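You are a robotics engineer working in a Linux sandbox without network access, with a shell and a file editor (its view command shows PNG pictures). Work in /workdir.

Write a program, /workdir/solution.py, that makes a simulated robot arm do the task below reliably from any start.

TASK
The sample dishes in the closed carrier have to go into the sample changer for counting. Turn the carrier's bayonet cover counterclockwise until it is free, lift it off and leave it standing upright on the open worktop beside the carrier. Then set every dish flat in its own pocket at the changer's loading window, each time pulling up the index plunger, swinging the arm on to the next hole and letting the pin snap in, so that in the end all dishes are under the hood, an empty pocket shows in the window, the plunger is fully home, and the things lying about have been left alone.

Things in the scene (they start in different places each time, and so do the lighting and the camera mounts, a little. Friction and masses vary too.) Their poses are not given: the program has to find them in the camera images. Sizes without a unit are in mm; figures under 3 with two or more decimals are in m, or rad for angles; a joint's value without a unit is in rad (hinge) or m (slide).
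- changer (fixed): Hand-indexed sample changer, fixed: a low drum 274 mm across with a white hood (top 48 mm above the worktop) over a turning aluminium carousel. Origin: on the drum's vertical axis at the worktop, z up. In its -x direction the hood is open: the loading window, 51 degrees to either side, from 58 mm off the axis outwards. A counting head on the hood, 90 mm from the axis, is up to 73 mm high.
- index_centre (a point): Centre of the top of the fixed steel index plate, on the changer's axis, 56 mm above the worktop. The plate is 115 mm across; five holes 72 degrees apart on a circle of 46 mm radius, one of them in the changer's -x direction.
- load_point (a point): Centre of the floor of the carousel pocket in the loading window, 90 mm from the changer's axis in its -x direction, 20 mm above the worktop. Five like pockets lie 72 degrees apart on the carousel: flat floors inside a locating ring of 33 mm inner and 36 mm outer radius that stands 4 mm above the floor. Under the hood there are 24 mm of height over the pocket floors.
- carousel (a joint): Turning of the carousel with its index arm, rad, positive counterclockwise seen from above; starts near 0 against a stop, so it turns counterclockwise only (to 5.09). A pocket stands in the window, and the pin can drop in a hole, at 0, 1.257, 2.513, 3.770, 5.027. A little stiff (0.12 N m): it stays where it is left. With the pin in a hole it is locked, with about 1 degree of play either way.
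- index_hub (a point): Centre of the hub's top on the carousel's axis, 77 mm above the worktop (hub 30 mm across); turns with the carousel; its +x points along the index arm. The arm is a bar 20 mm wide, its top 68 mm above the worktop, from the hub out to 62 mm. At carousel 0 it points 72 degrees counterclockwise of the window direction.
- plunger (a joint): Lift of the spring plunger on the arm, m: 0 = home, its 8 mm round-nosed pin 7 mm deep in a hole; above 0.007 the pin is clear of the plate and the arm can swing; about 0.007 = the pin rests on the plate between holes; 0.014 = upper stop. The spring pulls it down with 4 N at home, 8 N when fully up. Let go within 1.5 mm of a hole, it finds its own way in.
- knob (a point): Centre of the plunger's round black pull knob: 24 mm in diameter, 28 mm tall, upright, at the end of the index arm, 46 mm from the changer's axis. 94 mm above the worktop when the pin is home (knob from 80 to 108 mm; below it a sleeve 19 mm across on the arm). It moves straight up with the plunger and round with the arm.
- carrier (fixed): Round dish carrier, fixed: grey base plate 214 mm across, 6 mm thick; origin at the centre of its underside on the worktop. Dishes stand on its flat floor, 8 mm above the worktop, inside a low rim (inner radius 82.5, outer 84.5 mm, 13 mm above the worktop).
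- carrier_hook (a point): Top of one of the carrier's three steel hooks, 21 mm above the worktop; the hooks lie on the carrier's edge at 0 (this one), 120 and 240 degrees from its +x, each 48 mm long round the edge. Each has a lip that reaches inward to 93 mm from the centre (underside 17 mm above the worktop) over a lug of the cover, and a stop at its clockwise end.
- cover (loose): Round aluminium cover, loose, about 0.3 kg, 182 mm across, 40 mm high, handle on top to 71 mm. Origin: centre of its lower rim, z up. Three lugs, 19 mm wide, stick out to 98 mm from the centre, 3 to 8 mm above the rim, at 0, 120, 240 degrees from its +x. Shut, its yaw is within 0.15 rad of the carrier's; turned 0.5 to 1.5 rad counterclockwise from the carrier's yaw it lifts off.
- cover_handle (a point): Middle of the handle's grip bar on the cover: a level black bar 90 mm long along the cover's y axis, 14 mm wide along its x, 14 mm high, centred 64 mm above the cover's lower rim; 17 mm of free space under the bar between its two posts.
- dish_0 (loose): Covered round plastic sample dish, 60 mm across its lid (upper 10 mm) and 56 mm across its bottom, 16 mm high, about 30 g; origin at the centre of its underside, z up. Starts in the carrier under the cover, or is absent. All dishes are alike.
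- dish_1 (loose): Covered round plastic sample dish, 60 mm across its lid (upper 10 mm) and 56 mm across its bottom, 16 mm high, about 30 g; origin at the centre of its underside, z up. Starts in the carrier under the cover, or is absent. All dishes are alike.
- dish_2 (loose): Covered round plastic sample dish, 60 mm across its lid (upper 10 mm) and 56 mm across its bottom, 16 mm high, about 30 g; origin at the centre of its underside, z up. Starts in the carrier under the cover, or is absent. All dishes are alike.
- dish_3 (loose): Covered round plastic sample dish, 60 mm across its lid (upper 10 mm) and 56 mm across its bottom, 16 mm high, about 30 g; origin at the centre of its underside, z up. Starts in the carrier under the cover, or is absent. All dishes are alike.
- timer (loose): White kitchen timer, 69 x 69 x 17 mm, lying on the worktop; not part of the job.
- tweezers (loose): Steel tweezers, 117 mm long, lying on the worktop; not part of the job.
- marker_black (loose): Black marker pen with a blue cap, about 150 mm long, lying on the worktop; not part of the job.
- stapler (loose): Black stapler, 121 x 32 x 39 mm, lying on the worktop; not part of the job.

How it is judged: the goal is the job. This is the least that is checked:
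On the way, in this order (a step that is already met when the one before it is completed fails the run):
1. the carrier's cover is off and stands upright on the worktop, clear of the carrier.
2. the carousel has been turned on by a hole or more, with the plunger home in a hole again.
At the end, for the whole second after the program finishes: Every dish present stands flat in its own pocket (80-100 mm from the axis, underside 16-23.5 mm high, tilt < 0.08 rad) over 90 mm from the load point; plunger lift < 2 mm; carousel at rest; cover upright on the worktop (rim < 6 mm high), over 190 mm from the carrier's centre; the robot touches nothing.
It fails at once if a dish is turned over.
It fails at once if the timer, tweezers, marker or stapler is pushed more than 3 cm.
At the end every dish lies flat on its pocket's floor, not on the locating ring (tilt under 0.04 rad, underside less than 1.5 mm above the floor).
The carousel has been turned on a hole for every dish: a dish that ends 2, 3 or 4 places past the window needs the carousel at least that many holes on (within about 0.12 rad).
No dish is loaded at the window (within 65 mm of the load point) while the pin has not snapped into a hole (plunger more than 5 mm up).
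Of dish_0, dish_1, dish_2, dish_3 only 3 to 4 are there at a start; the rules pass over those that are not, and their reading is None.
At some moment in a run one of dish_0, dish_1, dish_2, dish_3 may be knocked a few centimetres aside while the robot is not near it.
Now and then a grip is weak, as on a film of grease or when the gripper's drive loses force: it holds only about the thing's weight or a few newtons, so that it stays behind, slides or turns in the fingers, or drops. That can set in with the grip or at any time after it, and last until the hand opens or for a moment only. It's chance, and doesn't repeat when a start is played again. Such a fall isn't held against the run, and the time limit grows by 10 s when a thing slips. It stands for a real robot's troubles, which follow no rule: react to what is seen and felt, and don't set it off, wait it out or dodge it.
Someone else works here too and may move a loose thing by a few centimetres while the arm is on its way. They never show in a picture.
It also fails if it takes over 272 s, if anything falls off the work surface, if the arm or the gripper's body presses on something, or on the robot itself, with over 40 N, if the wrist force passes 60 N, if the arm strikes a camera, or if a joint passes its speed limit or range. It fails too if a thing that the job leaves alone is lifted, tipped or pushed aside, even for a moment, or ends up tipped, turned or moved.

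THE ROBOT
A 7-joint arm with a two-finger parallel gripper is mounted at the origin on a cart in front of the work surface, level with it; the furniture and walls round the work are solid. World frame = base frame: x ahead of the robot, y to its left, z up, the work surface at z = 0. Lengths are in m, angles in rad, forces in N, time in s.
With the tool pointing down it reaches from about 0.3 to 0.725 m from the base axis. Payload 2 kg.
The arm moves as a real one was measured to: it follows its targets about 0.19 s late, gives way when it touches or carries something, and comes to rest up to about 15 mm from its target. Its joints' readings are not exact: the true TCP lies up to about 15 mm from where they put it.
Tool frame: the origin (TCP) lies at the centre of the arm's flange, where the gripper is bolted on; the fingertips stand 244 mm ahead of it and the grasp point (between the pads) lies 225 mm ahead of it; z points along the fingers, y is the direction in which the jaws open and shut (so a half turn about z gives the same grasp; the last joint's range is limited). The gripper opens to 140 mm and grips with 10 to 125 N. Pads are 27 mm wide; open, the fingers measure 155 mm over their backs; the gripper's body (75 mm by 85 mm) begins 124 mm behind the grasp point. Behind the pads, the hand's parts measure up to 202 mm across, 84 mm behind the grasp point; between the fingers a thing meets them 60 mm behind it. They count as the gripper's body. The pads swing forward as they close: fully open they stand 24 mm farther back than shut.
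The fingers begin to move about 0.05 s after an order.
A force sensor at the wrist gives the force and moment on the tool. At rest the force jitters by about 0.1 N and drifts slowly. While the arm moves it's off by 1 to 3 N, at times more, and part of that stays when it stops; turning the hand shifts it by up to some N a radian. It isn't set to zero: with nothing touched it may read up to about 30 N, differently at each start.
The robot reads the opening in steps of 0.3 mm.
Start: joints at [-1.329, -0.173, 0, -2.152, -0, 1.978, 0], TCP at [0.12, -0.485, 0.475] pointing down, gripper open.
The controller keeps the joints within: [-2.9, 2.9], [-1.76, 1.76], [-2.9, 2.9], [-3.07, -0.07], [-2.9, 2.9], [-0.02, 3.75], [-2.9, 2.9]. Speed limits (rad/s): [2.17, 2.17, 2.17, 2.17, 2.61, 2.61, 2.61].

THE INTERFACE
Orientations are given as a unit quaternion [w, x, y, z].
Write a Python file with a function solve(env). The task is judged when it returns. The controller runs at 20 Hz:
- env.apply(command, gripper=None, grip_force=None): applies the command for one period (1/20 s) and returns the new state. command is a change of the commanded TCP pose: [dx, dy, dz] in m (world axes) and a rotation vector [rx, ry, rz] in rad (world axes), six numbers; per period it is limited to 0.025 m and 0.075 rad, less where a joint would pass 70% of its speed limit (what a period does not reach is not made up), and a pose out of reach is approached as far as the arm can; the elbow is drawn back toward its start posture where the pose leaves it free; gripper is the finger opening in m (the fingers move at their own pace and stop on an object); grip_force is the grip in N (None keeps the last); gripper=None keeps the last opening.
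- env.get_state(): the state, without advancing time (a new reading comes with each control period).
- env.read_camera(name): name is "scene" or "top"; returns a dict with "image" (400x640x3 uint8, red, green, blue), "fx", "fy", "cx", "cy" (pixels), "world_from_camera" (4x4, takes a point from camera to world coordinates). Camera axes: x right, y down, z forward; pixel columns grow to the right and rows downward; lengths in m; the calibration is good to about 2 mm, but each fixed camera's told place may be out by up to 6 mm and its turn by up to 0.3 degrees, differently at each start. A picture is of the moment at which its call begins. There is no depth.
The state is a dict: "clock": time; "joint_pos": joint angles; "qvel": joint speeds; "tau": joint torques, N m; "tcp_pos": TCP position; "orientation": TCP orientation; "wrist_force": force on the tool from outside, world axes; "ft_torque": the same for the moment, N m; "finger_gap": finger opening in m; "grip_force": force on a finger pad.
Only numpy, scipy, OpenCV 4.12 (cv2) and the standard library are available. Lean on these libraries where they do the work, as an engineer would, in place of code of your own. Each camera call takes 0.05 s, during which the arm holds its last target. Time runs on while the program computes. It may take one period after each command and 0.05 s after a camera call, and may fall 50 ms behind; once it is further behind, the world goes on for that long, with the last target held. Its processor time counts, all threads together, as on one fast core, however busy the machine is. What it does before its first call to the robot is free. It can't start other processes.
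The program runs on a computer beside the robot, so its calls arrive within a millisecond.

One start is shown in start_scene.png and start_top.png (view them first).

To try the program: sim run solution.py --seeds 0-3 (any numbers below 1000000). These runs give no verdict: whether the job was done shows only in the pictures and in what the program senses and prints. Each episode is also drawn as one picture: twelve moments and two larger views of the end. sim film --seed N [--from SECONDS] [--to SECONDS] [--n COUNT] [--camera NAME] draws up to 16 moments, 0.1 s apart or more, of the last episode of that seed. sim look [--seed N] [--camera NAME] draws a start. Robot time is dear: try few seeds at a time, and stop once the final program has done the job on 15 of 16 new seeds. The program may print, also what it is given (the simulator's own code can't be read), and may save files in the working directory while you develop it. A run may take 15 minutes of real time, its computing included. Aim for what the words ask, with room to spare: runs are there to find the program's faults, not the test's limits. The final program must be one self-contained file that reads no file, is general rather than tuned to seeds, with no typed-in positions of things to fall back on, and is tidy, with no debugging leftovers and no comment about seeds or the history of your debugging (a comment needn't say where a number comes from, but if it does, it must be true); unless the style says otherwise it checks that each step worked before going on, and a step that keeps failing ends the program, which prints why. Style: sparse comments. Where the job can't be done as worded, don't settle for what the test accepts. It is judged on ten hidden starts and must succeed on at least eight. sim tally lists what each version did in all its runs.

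```bash
cd /workdir; ls -la; sim --help; nproc
```

View /workdir/start_scene.png

View /workdir/start_top.png

```text
total 860
drwxr-xr-x  3 agent agent   4096 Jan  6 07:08 .
drwxr-xr-x 23 root  root    4096 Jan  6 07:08 ..
drwxr-xr-x  2 agent agent   4096 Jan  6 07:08 pics
-rw-r--r--  1 agent agent 422481 Jan  1  1970 start_scene.png
-rw-r--r--  1 agent agent 438379 Jan  1  1970 start_top.png
usage: sim [-h] {run,look,film,tally} ...

positional arguments:
  {run,look,film,tally}

options:
  -h, --help            show this help message and exit
4
```

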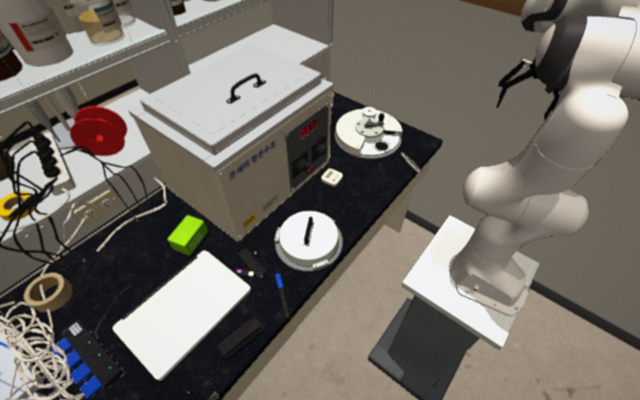

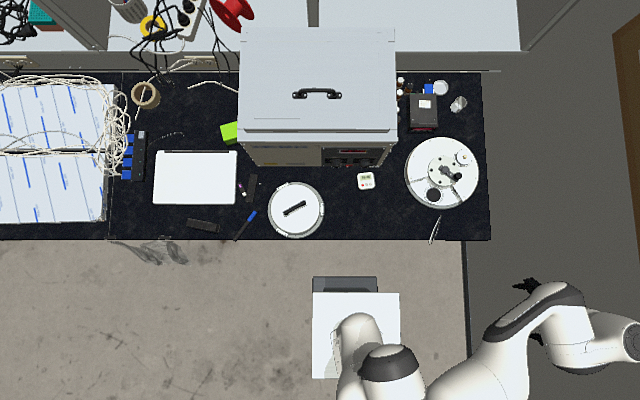

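```bash
cd /workdir; for c in run look film tally; do sim $c --help; done; ls pics; python3 -c "import numpy,scipy,cv2;print(numpy.__version__,scipy.__version__,cv2.__version__)"; python3 -c "import matplotlib"
```

```text
usage: sim run [-h] [--seeds SEEDS] [--film] program

positional arguments:
  program

options:
  -h, --help     show this help message and exit
  --seeds SEEDS
  --film
usage: sim look [-h] [--seed SEED] [--camera CAMERA]

options:
  -h, --help       show this help message and exit
  --seed SEED
  --camera CAMERA
usage: sim film [-h] [--seed SEED] [--from START] [--to STOP] [--n N]
                [--camera CAMERA]

options:
  -h, --help       show this help message and exit
  --seed SEED
  --from START
  --to STOP
  --n N
  --camera CAMERA
usage: sim tally [-h] [program]

positional arguments:
  program

options:
  -h, --help  show this help message and exit
2.3.5 1.16.1 4.12.0
Traceback (most recent call last):
  File "<string>", line 1, in <module>
    import matplotlib
ModuleNotFoundError: No module named 'matplotlib'
```

```bash
cd /workdir; mkdir -p d; cat > grab.py <<'E'
import numpy as np, pickle, time, os
def solve(env):
    s=env.get_state()
    t=[env.read_camera('top') for _ in range(2)]; c=[env.read_camera('scene') for _ in range(2)]
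    n=len([f for f in os.listdir('d') if f.startswith('start')])
    pickle.dump(dict(top=t,scene=c,s=s),open('d/start_%d.pkl'%time.time_ns(),'wb'))
    np.set_printoptions(precision=4,suppress=True)
    print(s)
    for k in (t[0],c[0]): print({a:b for a,b in k.items() if a!='image'})
E
time sim run grab.py --seeds 0-1; ls d pics; sim look --seed 2; sim tally
```

```text
seed 0: ran (1.5 s)
  peaks (forces smoothed over 0.04 s; joint_speed as a share of its limit): {'wrist_N': 0.06, 'joint_speed': 0.0}
  printed:
    {'clock': 0.0, 'joint_pos': array([-1.329 , -0.1743,  0.0003, -2.151 , -0.    ,  1.9786,  0.    ]), 'qvel': array([-0.0023, -0.0018, -0.0021, -0.0005,  0.0007,  0.0036,  0.0005]), 'tau': array([ -0.0537, -25.1949,  -0.2244,  23.6703,   0.6519,   2.4751,
            -0.0343]), 'tcp_pos': array([ 0.1199, -0.4855,  0.4759]), 'orientation': array([ 0.0006,  0.7873, -0.6166,  0.0007]), 'wrist_force': array([  7.2818,  13.9714, -23.4005]), 'ft_torque': array([ 0.4663, -0.014 ,  0.135 ]), 'grip_force': 0.0, 'finger_gap': 0.139988}
    {'fx': 374.204397250687, 'fy': 374.204397250687, 'cx': 321.6735787963306, 'cy': 198.7524584259785, 'world_from_camera': array([[ 0.0026, -0.9867,  0.1626,  0.2786],
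           [-1.    , -0.0029, -0.0017,  0.1389],
           [ 0.0022, -0.1626, -0.9867,  1.3807],
           [ 0.    ,  0.    ,  0.    ,  1.    ]])}
    {'fx': 349.50431225187555, 'fy': 349.50431225187555, 'cx': 323.4481255518684, 'cy': 200.43982236652434, 'world_from_camera': array([[-0.8305, -0.421 ,  0.3648,  0.0563],
           [-0.5568,  0.6469, -0.521 ,  0.6815],
           [-0.0167, -0.6358, -0.7716,  0.9314],
           [ 0.    ,  0.    ,  0.    ,  1.    ]])}
seed 1: ran (1.5 s)
  peaks (forces smoothed over 0.04 s; joint_speed as a share of its limit): {'wrist_N': 0.06, 'joint_speed': 0.0}
  printed:
    {'clock': 0.0, 'joint_pos': array([-1.329 , -0.1743,  0.0003, -2.151 ,  0.    ,  1.9786, -0.    ]), 'qvel': array([-0.0019, -0.0009,  0.0022,  0.0014,  0.001 ,  0.0019,  0.0012]), 'tau': array([ -0.0504, -25.1706,  -0.2128,  23.6993,   0.6736,   2.4844,
            -0.0347]), 'tcp_pos': array([ 0.1199, -0.4855,  0.4759]), 'orientation': array([ 0.0006,  0.7873, -0.6166,  0.0007]), 'wrist_force': array([  2.0739, -13.3365,  -6.0346]), 'ft_torque': array([ 0.0311, -0.0226,  0.0451]), 'grip_force': 0.0, 'finger_gap': 0.139988}
    {'fx': 374.204397250687, 'fy': 374.204397250687, 'cx': 321.6735787963306, 'cy': 198.7524584259785, 'world_from_camera': array([[-0.0191, -0.9902,  0.1383,  0.2783],
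           [-0.9998,  0.0184, -0.0066,  0.1282],
           [ 0.004 , -0.1384, -0.9904,  1.3762],
           [ 0.    ,  0.    ,  0.    ,  1.    ]])}
    {'fx': 349.50431225187555, 'fy': 349.50431225187555, 'cx': 323.4481255518684, 'cy': 200.43982236652434, 'world_from_camera': array([[-0.7967, -0.4639,  0.3875,  0.0725],
           [-0.6044,  0.616 , -0.5052,  0.6999],
           [-0.0043, -0.6367, -0.7711,  0.9341],
           [ 0.    ,  0.    ,  0.    ,  1.    ]])}
2 run
d:
start_1799219334121341034.pkl
start_1799219334165879336.pkl

pics:
picture: /workdir/pics/look_1.png
version 1, grab.py: 2 runs, on seeds 0-1; peak wrist force 0 N, highest fall 0 mm, largest shift of a thing to be left alone 0 mm
The program as it stands hasn't run.

real	0m7.614s
user	0m0.032s
sys	0m0.000s
```

```bash
cd /workdir; sed -i '/print/d' grab.py; sim run grab.py --seeds 2-11 | grep -c ran; cat > u.py <<'E'
import pickle,glob,numpy as np,cv2
def starts(): return [pickle.load(open(f,'rb')) for f in sorted(glob.glob('d/start_*'))]
def ortho(c,x0,x1,y0,y1,z,res=0.001,img=None):
    xs=np.arange(x1,x0,-res); ys=np.arange(y1,y0,-res)
    X,Y=np.meshgrid(xs,ys,indexing='ij'); P=np.stack([X,Y,np.full_like(X,z)],-1)
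    T=c['world_from_camera']; q=(P-T[:3,3])@T[:3,:3]
    u=c['fx']*q[...,0]/q[...,2]+c['cx']; v=c['fy']*q[...,1]/q[...,2]+c['cy']
    return cv2.remap(c['image'] if img is None else img,u.astype('f4'),v.astype('f4'),cv2.INTER_CUBIC)
def save(n,i): cv2.imwrite(n,i[...,::-1] if i.ndim==3 else i)
E
python3 -c "
from u import *
S=starts()
im=[ortho(s['top'][0],0.25,0.8,-0.6,0.7,0.0,0.002) for s in S]
save('a.png',np.vstack([np.hstack(im[i:i+3]) for i in range(0,12,3)]))
print(np.std(S[0]['top'][0]['image'].astype(float)-S[0]['top'][1]['image']),np.std(S[0]['scene'][0]['image'].astype(float)-S[0]['scene'][1]['image']))
"
```

View /workdir/a.png

View /workdir/pics/look_1.png

```text
10
3.1163191455508987 2.1397237816619286
```

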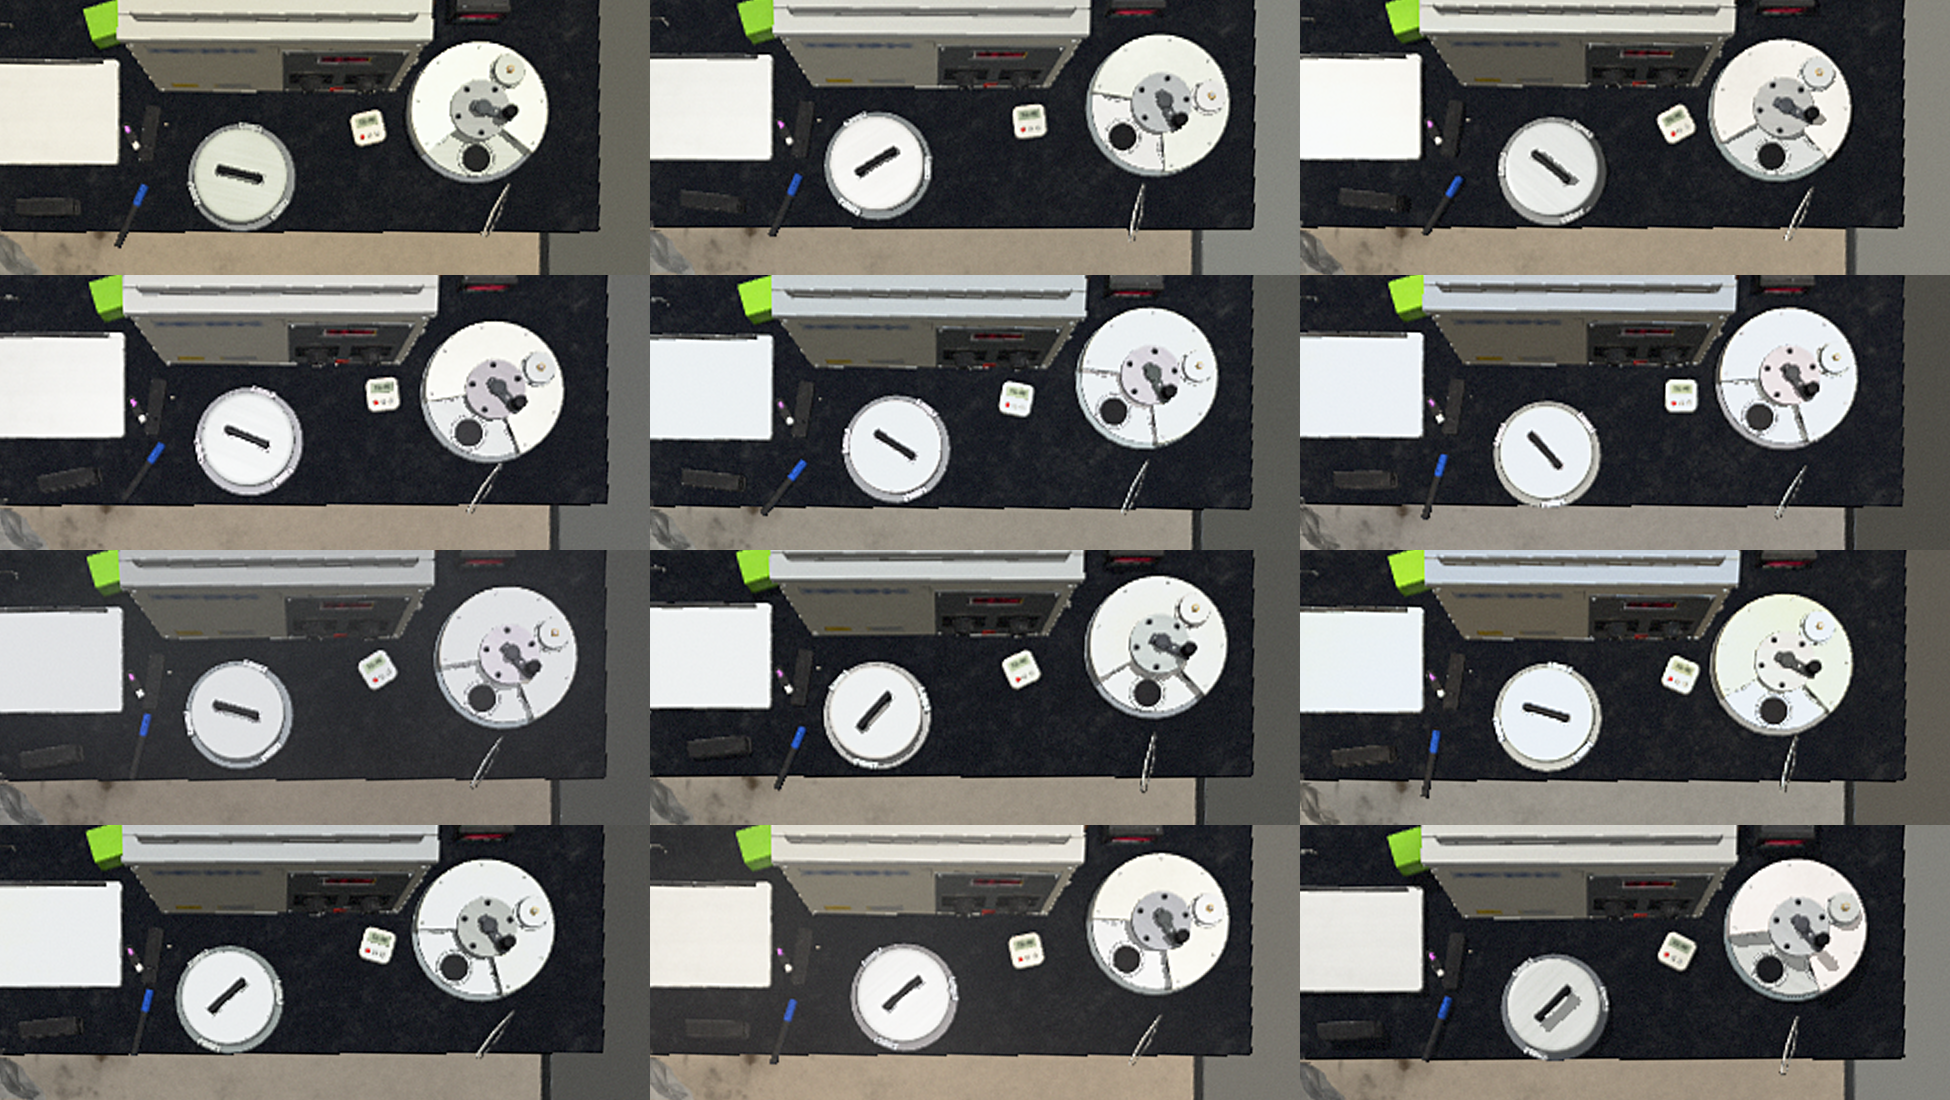

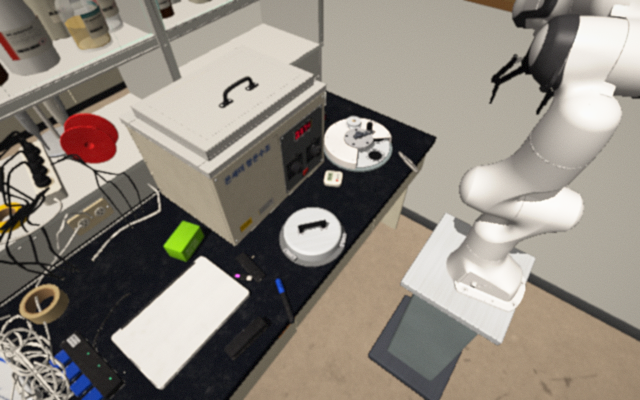

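```bash
cd /workdir; python3 -c "
from u import *
S=starts()
rows=[]
for i in (0,6,11):
  s=S[i]
  rows.append(np.hstack([ortho(s[c][0],0.3,0.78,-0.54,0.4,0.04,0.001) for c in ('top','scene')]))
save('a.png',np.vstack(rows))
s=S[0]
save('b.png',np.hstack([cv2.resize(s['top'][0]['image'][120:250,250:500],None,fx=5,fy=5,interpolation=cv2.INTER_NEAREST),cv2.resize(s['scene'][0]['image'][80:210,300:440],None,fx=5,fy=5,interpolation=cv2.INTER_NEAREST)]))
"
```

View /workdir/a.png

View /workdir/b.png

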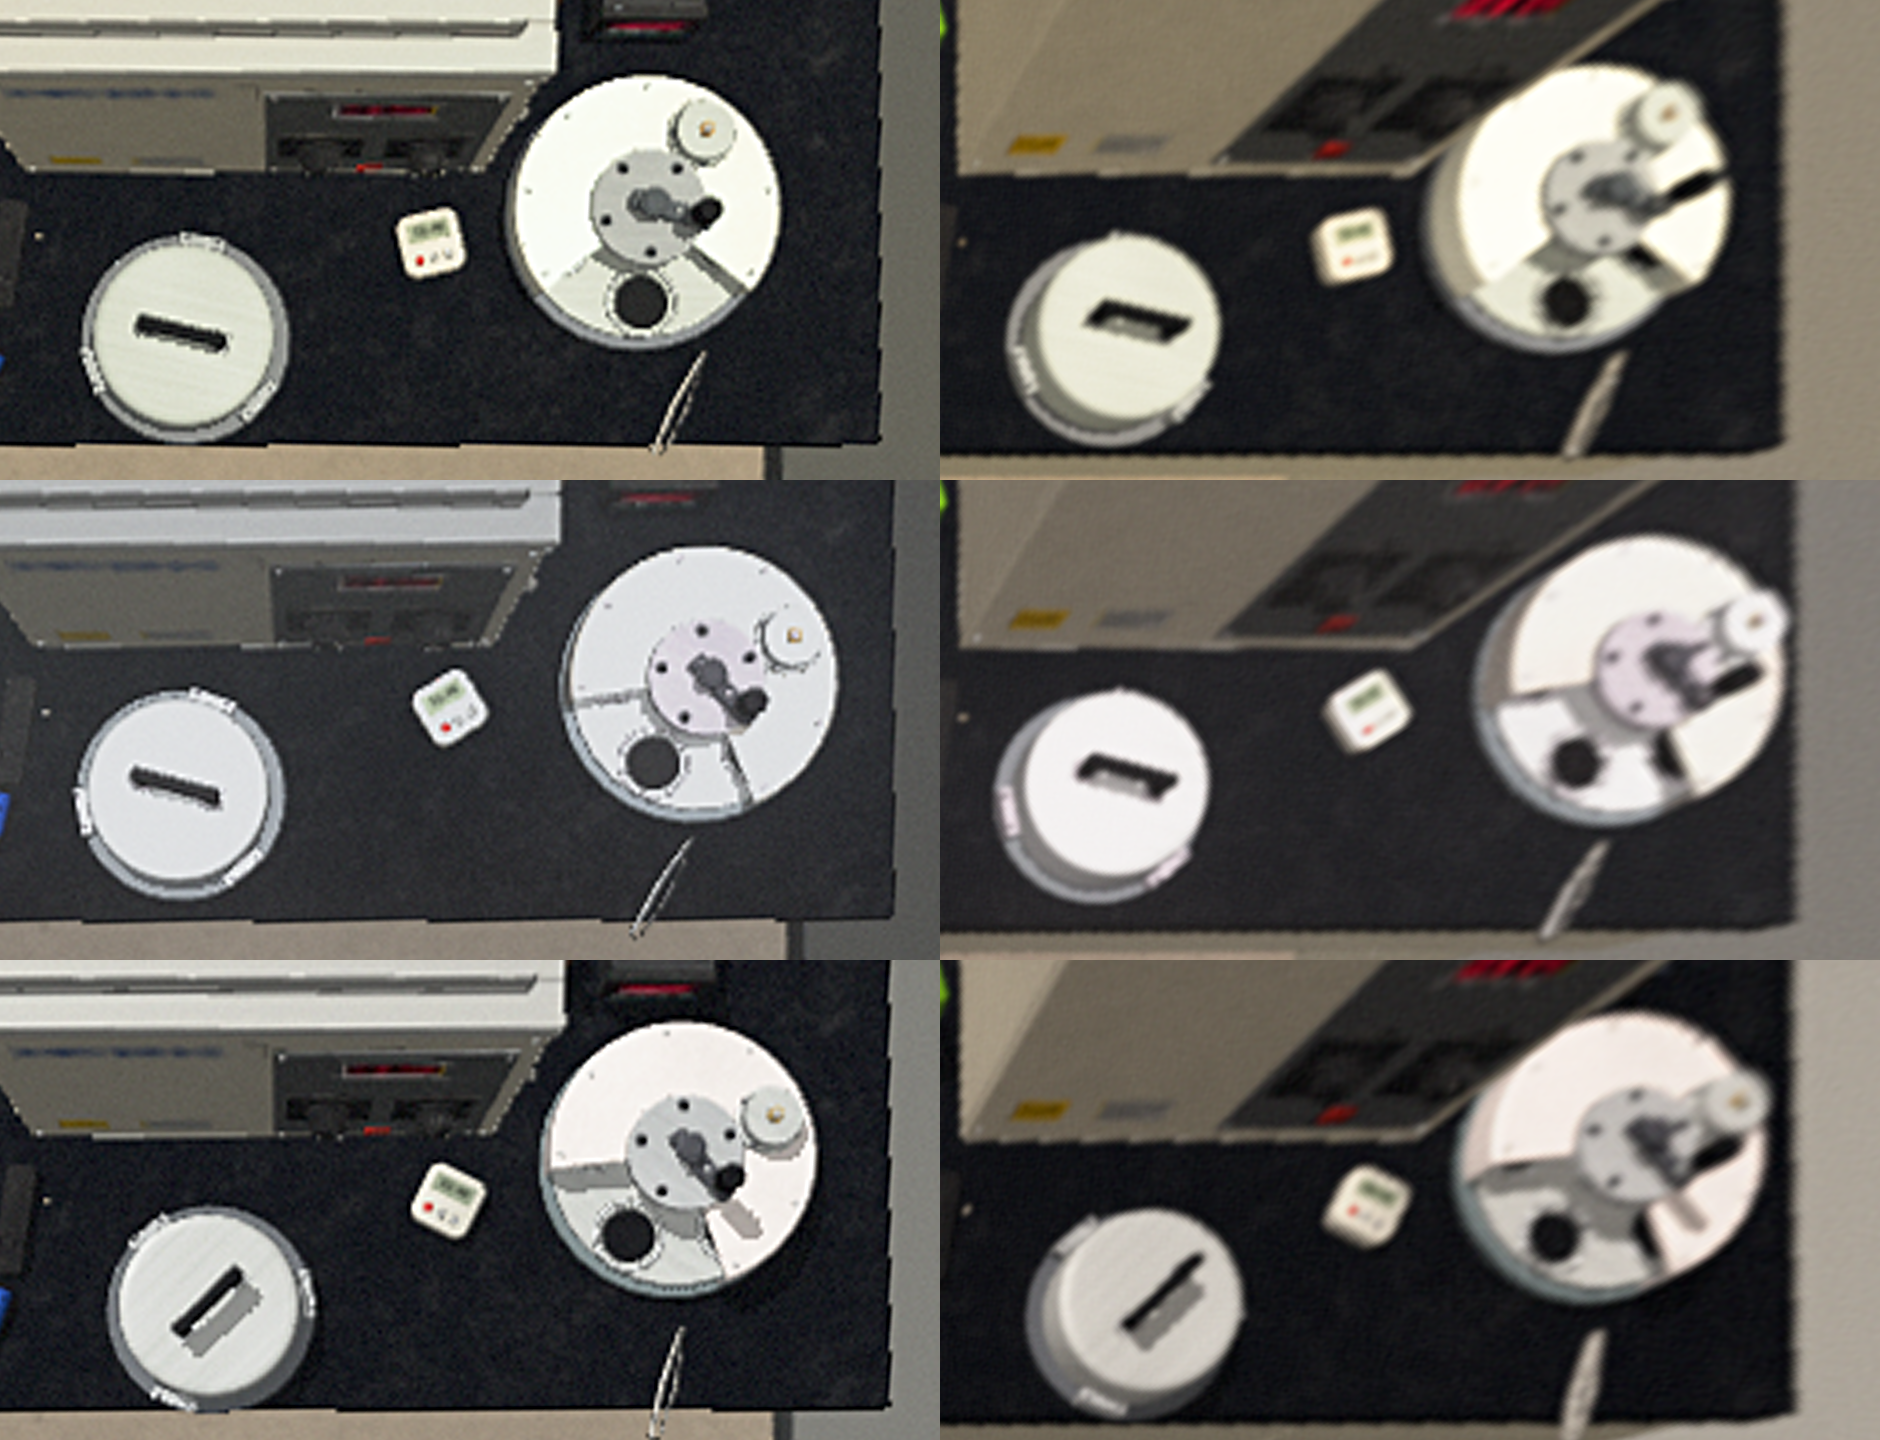

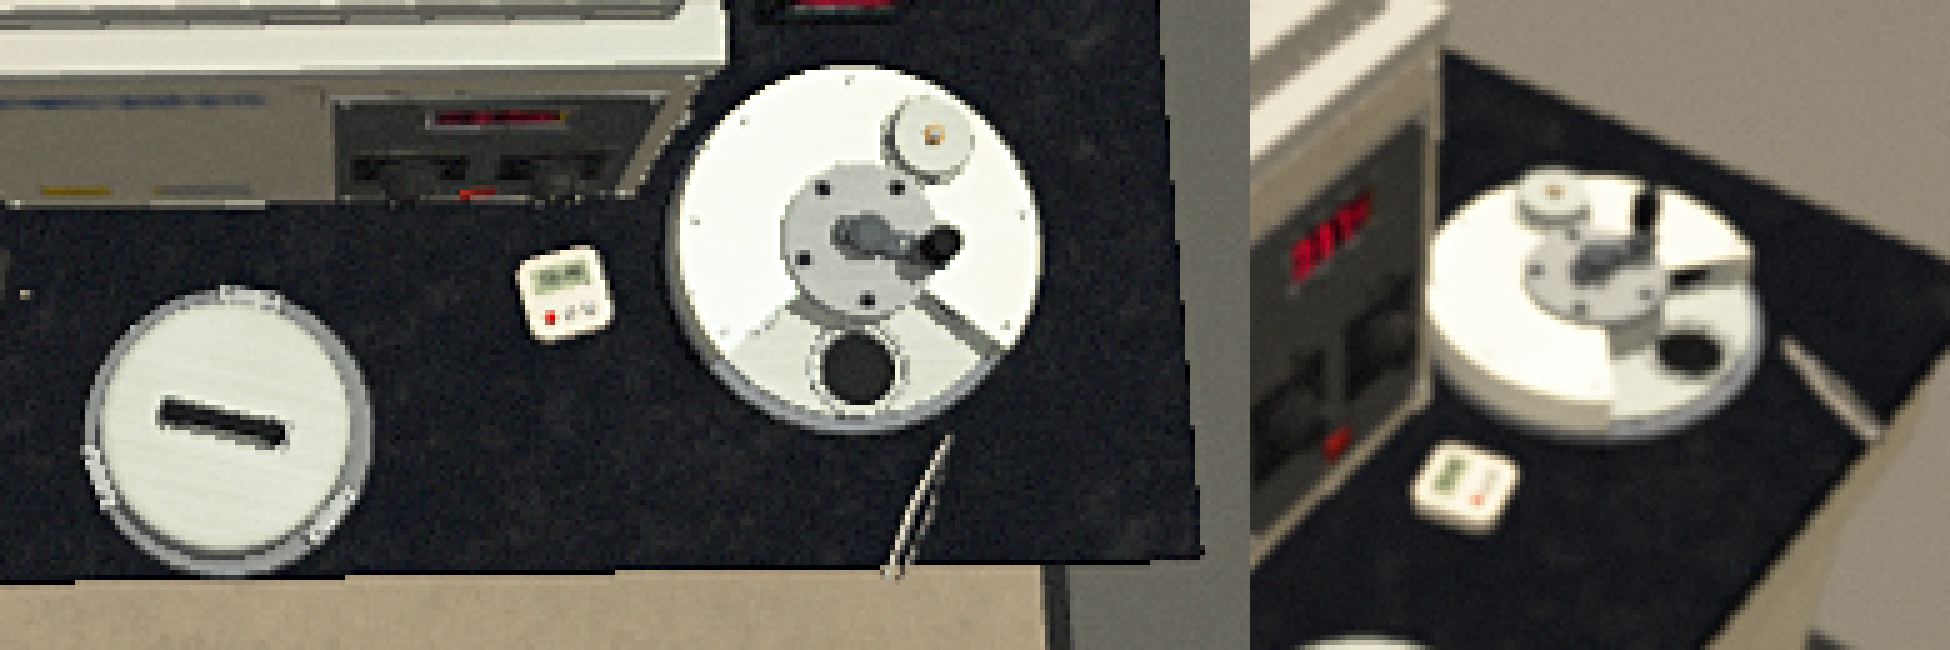

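```bash
cd /workdir; cat > vis.py <<'E'
import cv2
import numpy as np
from scipy.optimize import least_squares


def unit(angle):
    return np.array([np.cos(angle), np.sin(angle)])


def wrap(angle, period=2 * np.pi):
    return (angle + period / 2) % period - period / 2


class View:
    """A camera picture that is sampled at world points."""

    def __init__(self, shot):
        self.shot = shot
        self.rgb = shot["image"].astype(np.float32)
        self.grey = cv2.cvtColor(self.rgb, cv2.COLOR_RGB2GRAY)
        self.rot = shot["world_from_camera"][:3, :3]
        self.eye = shot["world_from_camera"][:3, 3]

    def sample(self, xy, z, image=None):
        points = np.concatenate([xy, np.full(xy.shape[:-1] + (1,), z)], -1)
        q = ((points - self.eye) @ self.rot).astype(np.float32)
        u = self.shot["fx"] * q[..., 0] / q[..., 2] + self.shot["cx"]
        v = self.shot["fy"] * q[..., 1] / q[..., 2] + self.shot["cy"]
        return cv2.remap(self.grey if image is None else image, u.astype(np.float32), v.astype(np.float32), cv2.INTER_LINEAR)

    def patch(self, centre, half, z, step, image=None):
        """Rectified square of the plane at height z, and its pixels' positions."""
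        ticks = np.arange(-round(half / step), round(half / step) + 1) * step
        xy = np.stack(np.meshgrid(ticks, ticks, indexing="ij"), -1) + centre
        return self.sample(xy, z, image), xy

    def fit_circle(self, centre, radius, z, sign, reach=0.008, angles=None, image=None):
        """Centre of a disc brighter (sign 1) or darker (-1) than its surroundings."""
        if angles is None:
            angles = np.linspace(0, 2 * np.pi, 72, endpoint=False)
        rays = unit(angles).T
        for span in (reach, 0.004):
            radii = radius + np.arange(-span - 0.001, span + 0.0011, 0.0005)
            profile = self.sample(centre + rays[:, None] * radii[:, None], z, image)
            slope = -sign * cv2.GaussianBlur(np.gradient(profile, axis=1), (9, 1), 2)
            edge = centre + rays * radii[slope.argmax(1), None]
            fit = least_squares(lambda p: np.linalg.norm(edge - p[:2], axis=1) - p[2],
                                [*centre, radius], loss="cauchy", f_scale=0.001)
            centre = fit.x[:2]
        return centre, fit.x[2], np.mean(np.abs(fit.fun) < 0.002)


def disc_kernel(inner, outer, step):
    n = int(np.ceil(outer / step))
    r = np.hypot(*np.mgrid[-n:n + 1, -n:n + 1]) * step
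    kernel = ((r >= inner) & (r <= outer)).astype(np.float32)
    return kernel / kernel.sum()


def ring_mean(image, inner, outer, step):
    return cv2.filter2D(image, -1, disc_kernel(inner, outer, step), borderType=cv2.BORDER_REPLICATE)


def peak(score, xy):
    return xy[np.unravel_index(score.argmax(), score.shape)]


def find_disc(view, radius, z):
    """Rough centre of the bright disc of this radius within the arm's reach."""
    step = 0.004
    grey, xy = view.patch(np.array([0.5, 0.0]), 0.7, z, step)
    bright = (grey > 90).astype(np.float32)
    score = ring_mean(bright, 0.6 * radius, radius, step) - ring_mean(bright, radius + 0.004, radius + 0.024, step)
    reach = np.linalg.norm(xy, axis=-1)
    return peak(score * ((reach > 0.3) & (reach < 0.78) & (xy[..., 0] > 0.2)), xy), score.max()
E
cat > t1.py <<'E'
from u import *
from vis import *
np.set_printoptions(precision=4,suppress=True,linewidth=200)
for s in starts():
    v=View(s['top'][0]); w=View(s['scene'][0])
    c,sc=find_disc(v,0.137,0.04); k,sk=find_disc(v,0.107,0.01)
    h=v.fit_circle(c,0.135,0.048,1,0.012)
    pl=v.fit_circle(h[0],0.0575,0.056,-1,0.005)
    g,xy=v.patch(h[0],0.13,0.02,0.002)
    p=peak(-ring_mean(g,0,0.025,0.002)-1000*(abs(np.linalg.norm(xy-h[0],axis=-1)-0.09)>0.008),xy)
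    pk=v.fit_circle(p,0.026,0.02,-1); pk2=w.fit_circle(p,0.026,0.02,-1,0.014)
    b=v.fit_circle(k,0.107,0.006,1)
    cv=v.fit_circle(b[0],0.09,0.04,1,0.006)
    print(c,round(sc,2),'hood',h[0],np.array(h[1:]),'plate',(pl[0]-h[0])*1e3,np.array(pl[1:]),'pk',np.linalg.norm(pk[0]-h[0]).round(4),np.array(pk[1:]),(pk2[0]-pk[0])*1e3,np.degrees(np.arctan2(*(pk[0]-h[0])[::-1])).round())
    print('     ',k,b[0],np.array(b[1:]),(cv[0]-b[0])*1e3,np.array(cv[1:]))
S=starts()[0]
def tri(a,b):
    A=[];B=[]
    for c,(u,v) in ((S['top'][0],a),(S['scene'][0],b)):
        T=c['world_from_camera'];d=T[:3,:3]@[(u-c['cx'])/c['fx'],(v-c['cy'])/c['fy'],1];d/=np.linalg.norm(d);M=np.eye(3)-np.outer(d,d);A.append(M);B.append(M@T[:3,3])
    return np.linalg.lstsq(np.vstack(A),np.concatenate(B),rcond=None)[0]
save('a.png',np.hstack([cv2.resize(S['top'][0]['image'][0:250,200:450],None,fx=4,fy=4),cv2.resize(S['scene'][0]['image'][20:270,120:370],None,fx=4,fy=4)]))
E
python3 t1.py
```

View /workdir/a.png

```text
[ 0.568 -0.244] 0.91 hood [ 0.571  -0.2448] [0.1313 0.875 ] plate [-3.4881  1.9174] [0.0583 0.6944] pk 0.0899 [0.0273 0.9861] [ 5.1708 -0.2125] -179.0
      [0.448 0.216] [0.4457 0.2172] [0.1062 0.9306] [-0.3461 -0.0892] [0.089  0.9861]
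[ 0.584 -0.3  ] 0.93 hood [ 0.5791 -0.2983] [0.1369 0.4861] plate [ 0.9568 -4.4295] [0.0597 0.6111] pk 0.0813 [0.0269 1.    ] [-12.087    2.8887] 133.0
      [0.468 0.244] [0.469  0.2445] [0.1067 0.9306] [ 0.0127 -0.1033] [0.0899 0.9722]
[ 0.572 -0.248] 0.94 hood [ 0.5705 -0.2448] [0.1372 0.5417] plate [ 0.579  -7.0529] [0.0605 0.7222] pk 0.0858 [0.0271 0.9444] [-9.5369 13.4481] 175.0
      [0.46  0.196] [0.4582 0.1958] [0.1072 0.9444] [-0.4722  0.2349] [0.0894 0.9861]
[ 0.56  -0.272] 0.93 hood [ 0.5611 -0.2745] [0.1324 0.8056] plate [-2.9115  1.9515] [0.0597 0.5278] pk 0.0896 [0.0275 1.    ] [3.5661 2.8272] 151.0
      [0.468 0.204] [0.4675 0.2029] [0.1067 0.9028] [-0.1543 -0.2489] [0.0883 0.8889]
[ 0.584 -0.28 ] 0.94 hood [ 0.5835 -0.2766] [0.1358 0.4583] plate [ 2.1289 -5.7152] [0.0591 0.7222] pk 0.081 [0.027  0.9583] [ 8.3586 -4.1363] 137.0
      [0.456 0.208] [0.4527 0.2077] [0.1062 0.8889] [0.0389 0.0474] [0.0892 0.9861]
[ 0.584 -0.26 ] 0.92 hood [ 0.5869 -0.2633] [0.1316 0.8333] plate [-2.1192  1.2252] [0.0602 0.625 ] pk 0.0891 [0.027  0.9722] [ 8.3658 -1.3893] 146.0
      [0.44  0.208] [0.4412 0.2068] [0.1062 0.8611] [-0.3434 -0.1615] [0.0888 1.    ]
[ 0.576 -0.3  ] 0.94 hood [ 0.5792 -0.3012] [0.1324 0.75  ] plate [-1.834   1.6482] [0.0599 0.5556] pk 0.0895 [0.0275 0.9722] [5.5429 1.3663] 151.0
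      [0.472 0.224] [0.4709 0.2226] [0.1065 0.9167] [-0.4975  0.1839] [0.0891 0.9861]
[ 0.596 -0.3  ] 0.92 hood [ 0.5993 -0.3006] [0.1323 0.6806] plate [-3.1065  0.303 ] [0.0595 0.625 ] pk 0.0894 [0.027  0.9861] [-8.9281  3.676 ] 172.0
      [0.472 0.244] [0.4694 0.2467] [0.1066 0.8889] [-0.2709 -0.2867] [0.089  0.9306]
[ 0.56  -0.252] 0.93 hood [ 0.5646 -0.253 ] [0.1322 0.8056] plate [-1.8247  0.6268] [0.0606 0.6528] pk 0.0892 [0.0271 0.9722] [ 8.7039 -2.9351] 172.0
      [0.468 0.204] [0.4657 0.2057] [0.1066 0.9444] [ 0.1894 -0.1736] [0.0896 0.9722]
[ 0.58  -0.256] 0.92 hood [ 0.5846 -0.2567] [0.1317 0.8194] plate [-3.9893  1.8379] [0.0601 0.6389] pk 0.0899 [0.0272 0.9444] [-10.4168   4.6211] 143.0
      [0.452 0.24 ] [0.4514 0.242 ] [0.1067 0.8889] [-0.4053 -0.3288] [0.0891 0.9722]
[ 0.592 -0.304] 0.94 hood [ 0.5956 -0.305 ] [0.132 0.75 ] plate [-1.2926  1.4007] [0.0588 0.7361] pk 0.089 [0.027  0.9722] [ 0.1508 -0.7065] 139.0
      [0.456 0.192] [0.4559 0.1923] [0.1064 0.9444] [ 0.1497 -0.1703] [0.0892 0.9722]
[ 0.584 -0.276] 0.93 hood [ 0.5839 -0.2807] [0.1311 0.7778] plate [-3.2194  0.0566] [0.0595 0.6528] pk 0.0893 [0.027  0.9167] [ 5.2643 -1.0437] 148.0
      [0.448 0.196] [0.435  0.1914] [0.1064 0.8056] [0.686  0.6953] [0.0892 0.9861]
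```

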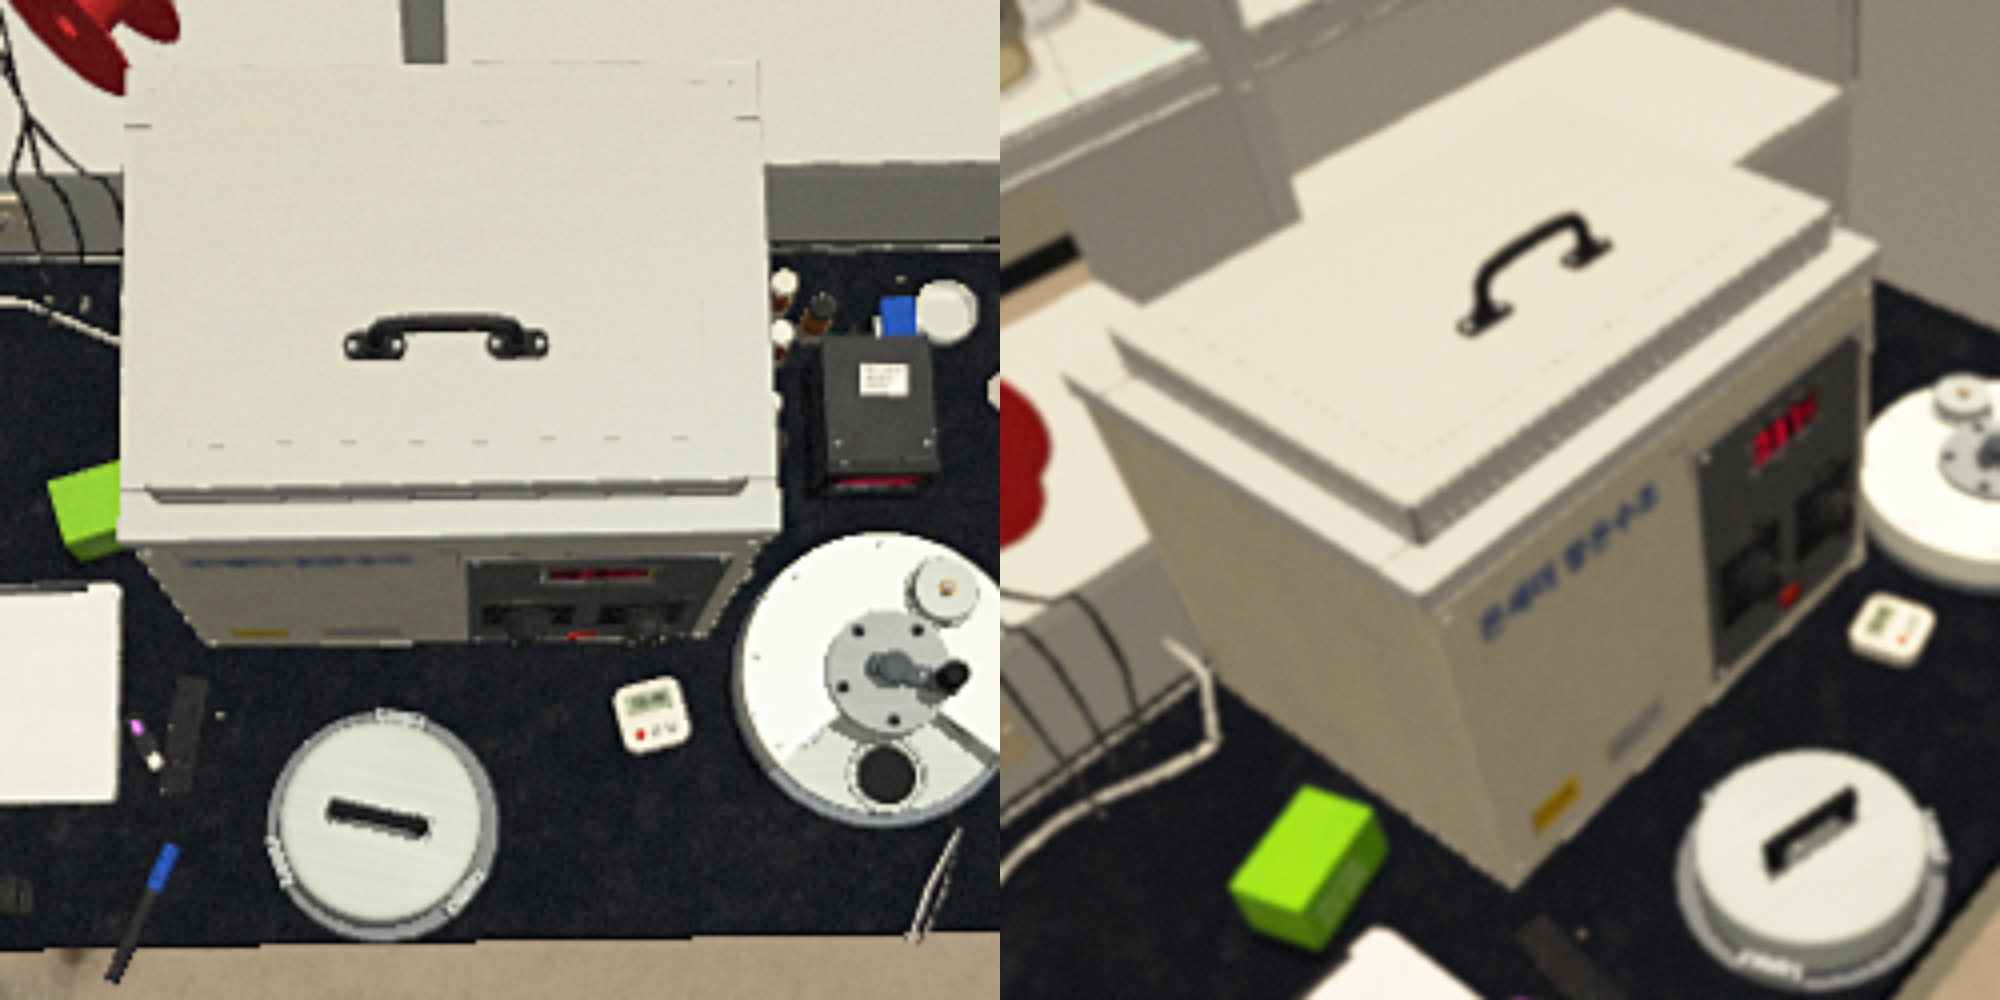

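```bash
cd /workdir; cat >> vis.py <<'E'


PITCH = 2 * np.pi / 5


def locate_changer(view):
    """Axis of the changer and direction of its window."""
    rough, _ = find_disc(view, 0.137, 0.04)
    grey, xy = view.patch(rough, 0.13, 0.020, 0.002)
    off_circle = np.abs(np.linalg.norm(xy - rough, axis=-1) - 0.09) > 0.012
    pocket = peak(-ring_mean(grey, 0, 0.025, 0.002) - 1000 * off_circle, xy)
    pocket = view.fit_circle(pocket, 0.027, 0.020, -1)[0]
    grey, xy = view.patch(rough, 0.08, 0.056, 0.001)
    spots = ring_mean(grey, 0.006, 0.009, 0.001) - ring_mean(grey, 0, 0.004, 0.001)
    guess = np.arctan2(*(pocket - rough)[::-1])
    open_holes = PITCH * np.array([0, 2, 3, 4])

    def holes(centre, window):
        return centre + 0.046 * unit(window + open_holes).T

    def response(window):
        index = np.round((holes(pocket - 0.09 * unit(window), window) - xy[0, 0]) / 0.001).astype(int)
        return spots[tuple(index.clip(0, len(spots) - 1).T)].sum()

    window = max(guess + np.arange(-0.2, 0.2, 0.005), key=response)
    centre = pocket - 0.09 * unit(window)
    seen = []
    for hole in holes(centre, window):
        near = np.linalg.norm(xy - hole, axis=-1) < 0.005
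        weight = np.clip(spots[near] - 0.5 * spots[near].max(), 1e-6, None)
        seen.append(weight @ xy[near] / weight.sum())
    fit = least_squares(lambda p: np.append(holes(p[:2], p[2]) - seen, 2 * (p[:2] + 0.09 * unit(p[2]) - pocket)),
                        [*centre, window], loss="soft_l1", f_scale=0.001)
    return fit.x[:2], fit.x[2], fit.fun


def locate_cover(view, rough, base=0.0):
    centre, r, q = view.fit_circle(rough, 0.0895, base + 0.04, 1, 0.012)
    grey, xy = view.patch(centre, 0.06, base + 0.066, 0.001)
    dark = (grey < 0.3 * np.percentile(grey, 80)) & (np.linalg.norm(xy - centre, axis=-1) < 0.06)
    pts = xy[dark]
    axis = np.linalg.svd(pts - pts.mean(0), full_matrices=False)[2][0]
    return centre, np.arctan2(axis[1], axis[0]), q, pts.mean(0) - centre, len(pts)
E
cat >> t1.py <<'E'
print(tri((229.3,135.7),(226.3,169.5)),tri((395,132),(339.5,81)),tri((253,161),(248.5,242)),tri((236.5,122),(223,147)))
for s in starts():
    v=View(s['top'][0])
    c,w,f=locate_changer(v); print(c,np.degrees(w).round(1),(f*1e3).round(1), (v.fit_circle(c,0.132,0.048,1,0.004,angles=w+np.linspace(1,5.28,60))[0]-c)*1e3)
    k,_=find_disc(v,0.107,0.01);b=v.fit_circle(k,0.107,0.006,1,0.016);print('    ',locate_cover(v,b[0],0.006))
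E
python3 t1.py | tail -25
```

```text
[0.6063 0.3791 0.3492] [ 0.6124 -0.091   0.3453] [0.6154 0.3722 0.0189] [0.6345 0.3519 0.3843]
[ 0.571  -0.2455] -179.7 [-0.2  0.3  0.8 -0.2  0.   0.   0.1  0.1 -0.3 -0.1] [-0.2409  0.9631]
     (array([0.4449, 0.2167]), np.float64(-1.7928467994627484), np.float64(0.7083333333333334), array([-0.0011,  0.0006]), 1073)
[ 0.5842 -0.3057] 132.1 [-0.5  0.1  0.2  0.1 -0.2 -0.1  0.   0.   0.2 -0.1] [-0.7435  1.5178]
     (array([0.4683, 0.244 ]), np.float64(-1.0214779607096764), np.float64(0.9722222222222222), array([-0.0009, -0.0016]), 1127)
[ 0.5743 -0.2514] 170.8 [-0.1 -0.2 -0.3  0.5 -0.5 -0.3 -0.3 -0.1  0.6  0.1] [-0.4031  1.4551]
     (array([0.4569, 0.1958]), np.float64(0.8946703154319158), np.float64(0.9861111111111112), array([-0.0004, -0.0026]), 1090)
[ 0.5614 -0.2751] 151.0 [-0.4  0.3  0.1 -0.1 -0.3  0.1 -0.1 -0.1  0.4 -0.1] [-0.7717  0.8973]
     (array([0.4714, 0.2063]), np.float64(1.1930314719143338), np.float64(0.5416666666666666), array([-0.005 , -0.0036]), 902)
[ 0.5883 -0.2843] 135.4 [-0.4 -0.1  0.  -0.7  0.7 -0.   0.1  0.1 -0.2  0.3] [-0.9196  1.7573]
     (array([0.4517, 0.2072]), np.float64(1.004943993829279), np.float64(0.7361111111111112), array([-0.    , -0.0002]), 947)
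[ 0.5873 -0.264 ] 145.9 [-0.1  0.1  0.1 -0.6  0.2  0.1  0.5  0.1 -0.4  0.1] [-1.006   1.3338]
     (array([0.4401, 0.2062]), np.float64(0.7374055916542073), np.float64(0.7083333333333334), array([-0.0001,  0.0004]), 939)
[ 0.5794 -0.3021] 150.6 [-0.3  0.1 -0.1  0.  -0.2 -0.   0.2  0.2  0.2 -0.1] [-0.6569  1.1826]
     (array([0.4749, 0.2234]), np.float64(-1.8343732705235016), np.float64(0.6111111111111112), array([-0.0065, -0.0019]), 871)
[ 0.5997 -0.3019] 171.2 [ 0.1 -0.3  0.1  0.1 -0.  -0.1  0.2  0.2 -0.2  0. ] [-0.3334  1.1794]
     (array([0.4734, 0.2492]), np.float64(-0.725576655429375), np.float64(0.5277777777777778), array([-0.0066, -0.0035]), 1112)
[ 0.5652 -0.2537] 171.8 [-0.   0.2  0.1  0.2  0.  -0.1 -0.  -0.2 -0.1  0. ] [-0.3552  1.0376]
     (array([0.4707, 0.205 ]), np.float64(-1.8491435421011102), np.float64(0.6805555555555556), array([-0.0066, -0.001 ]), 985)
[ 0.5844 -0.257 ] 142.7 [-0.   0.6  0.  -0.1  0.1 -0.1  0.   0.  -0.1 -0.1] [-0.383   0.8266]
     (array([0.4502, 0.2411]), np.float64(-0.8356895465617451), np.float64(0.9583333333333334), array([-0.0007, -0.0005]), 1085)
[ 0.5963 -0.3061] 138.8 [-0.2  0.2 -0.3 -0.  -0.1  0.2 -0.2  0.3  0.4 -0.3] [-1.0807  1.2621]
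     (array([0.4549, 0.1919]), np.float64(-0.8659740737153107), np.float64(0.7638888888888888), array([-0.0005,  0.0003]), 890)
[ 0.5844 -0.2814] 147.6 [-0.2  0.2 -0.2  0.1 -0.4  0.   0.1  0.2  0.4 -0.3] [-0.5523  1.9343]
     (array([0.4348, 0.1917]), np.float64(-0.7940948441170584), np.float64(0.8611111111111112), array([-0.0007, -0.0012]), 995)
```

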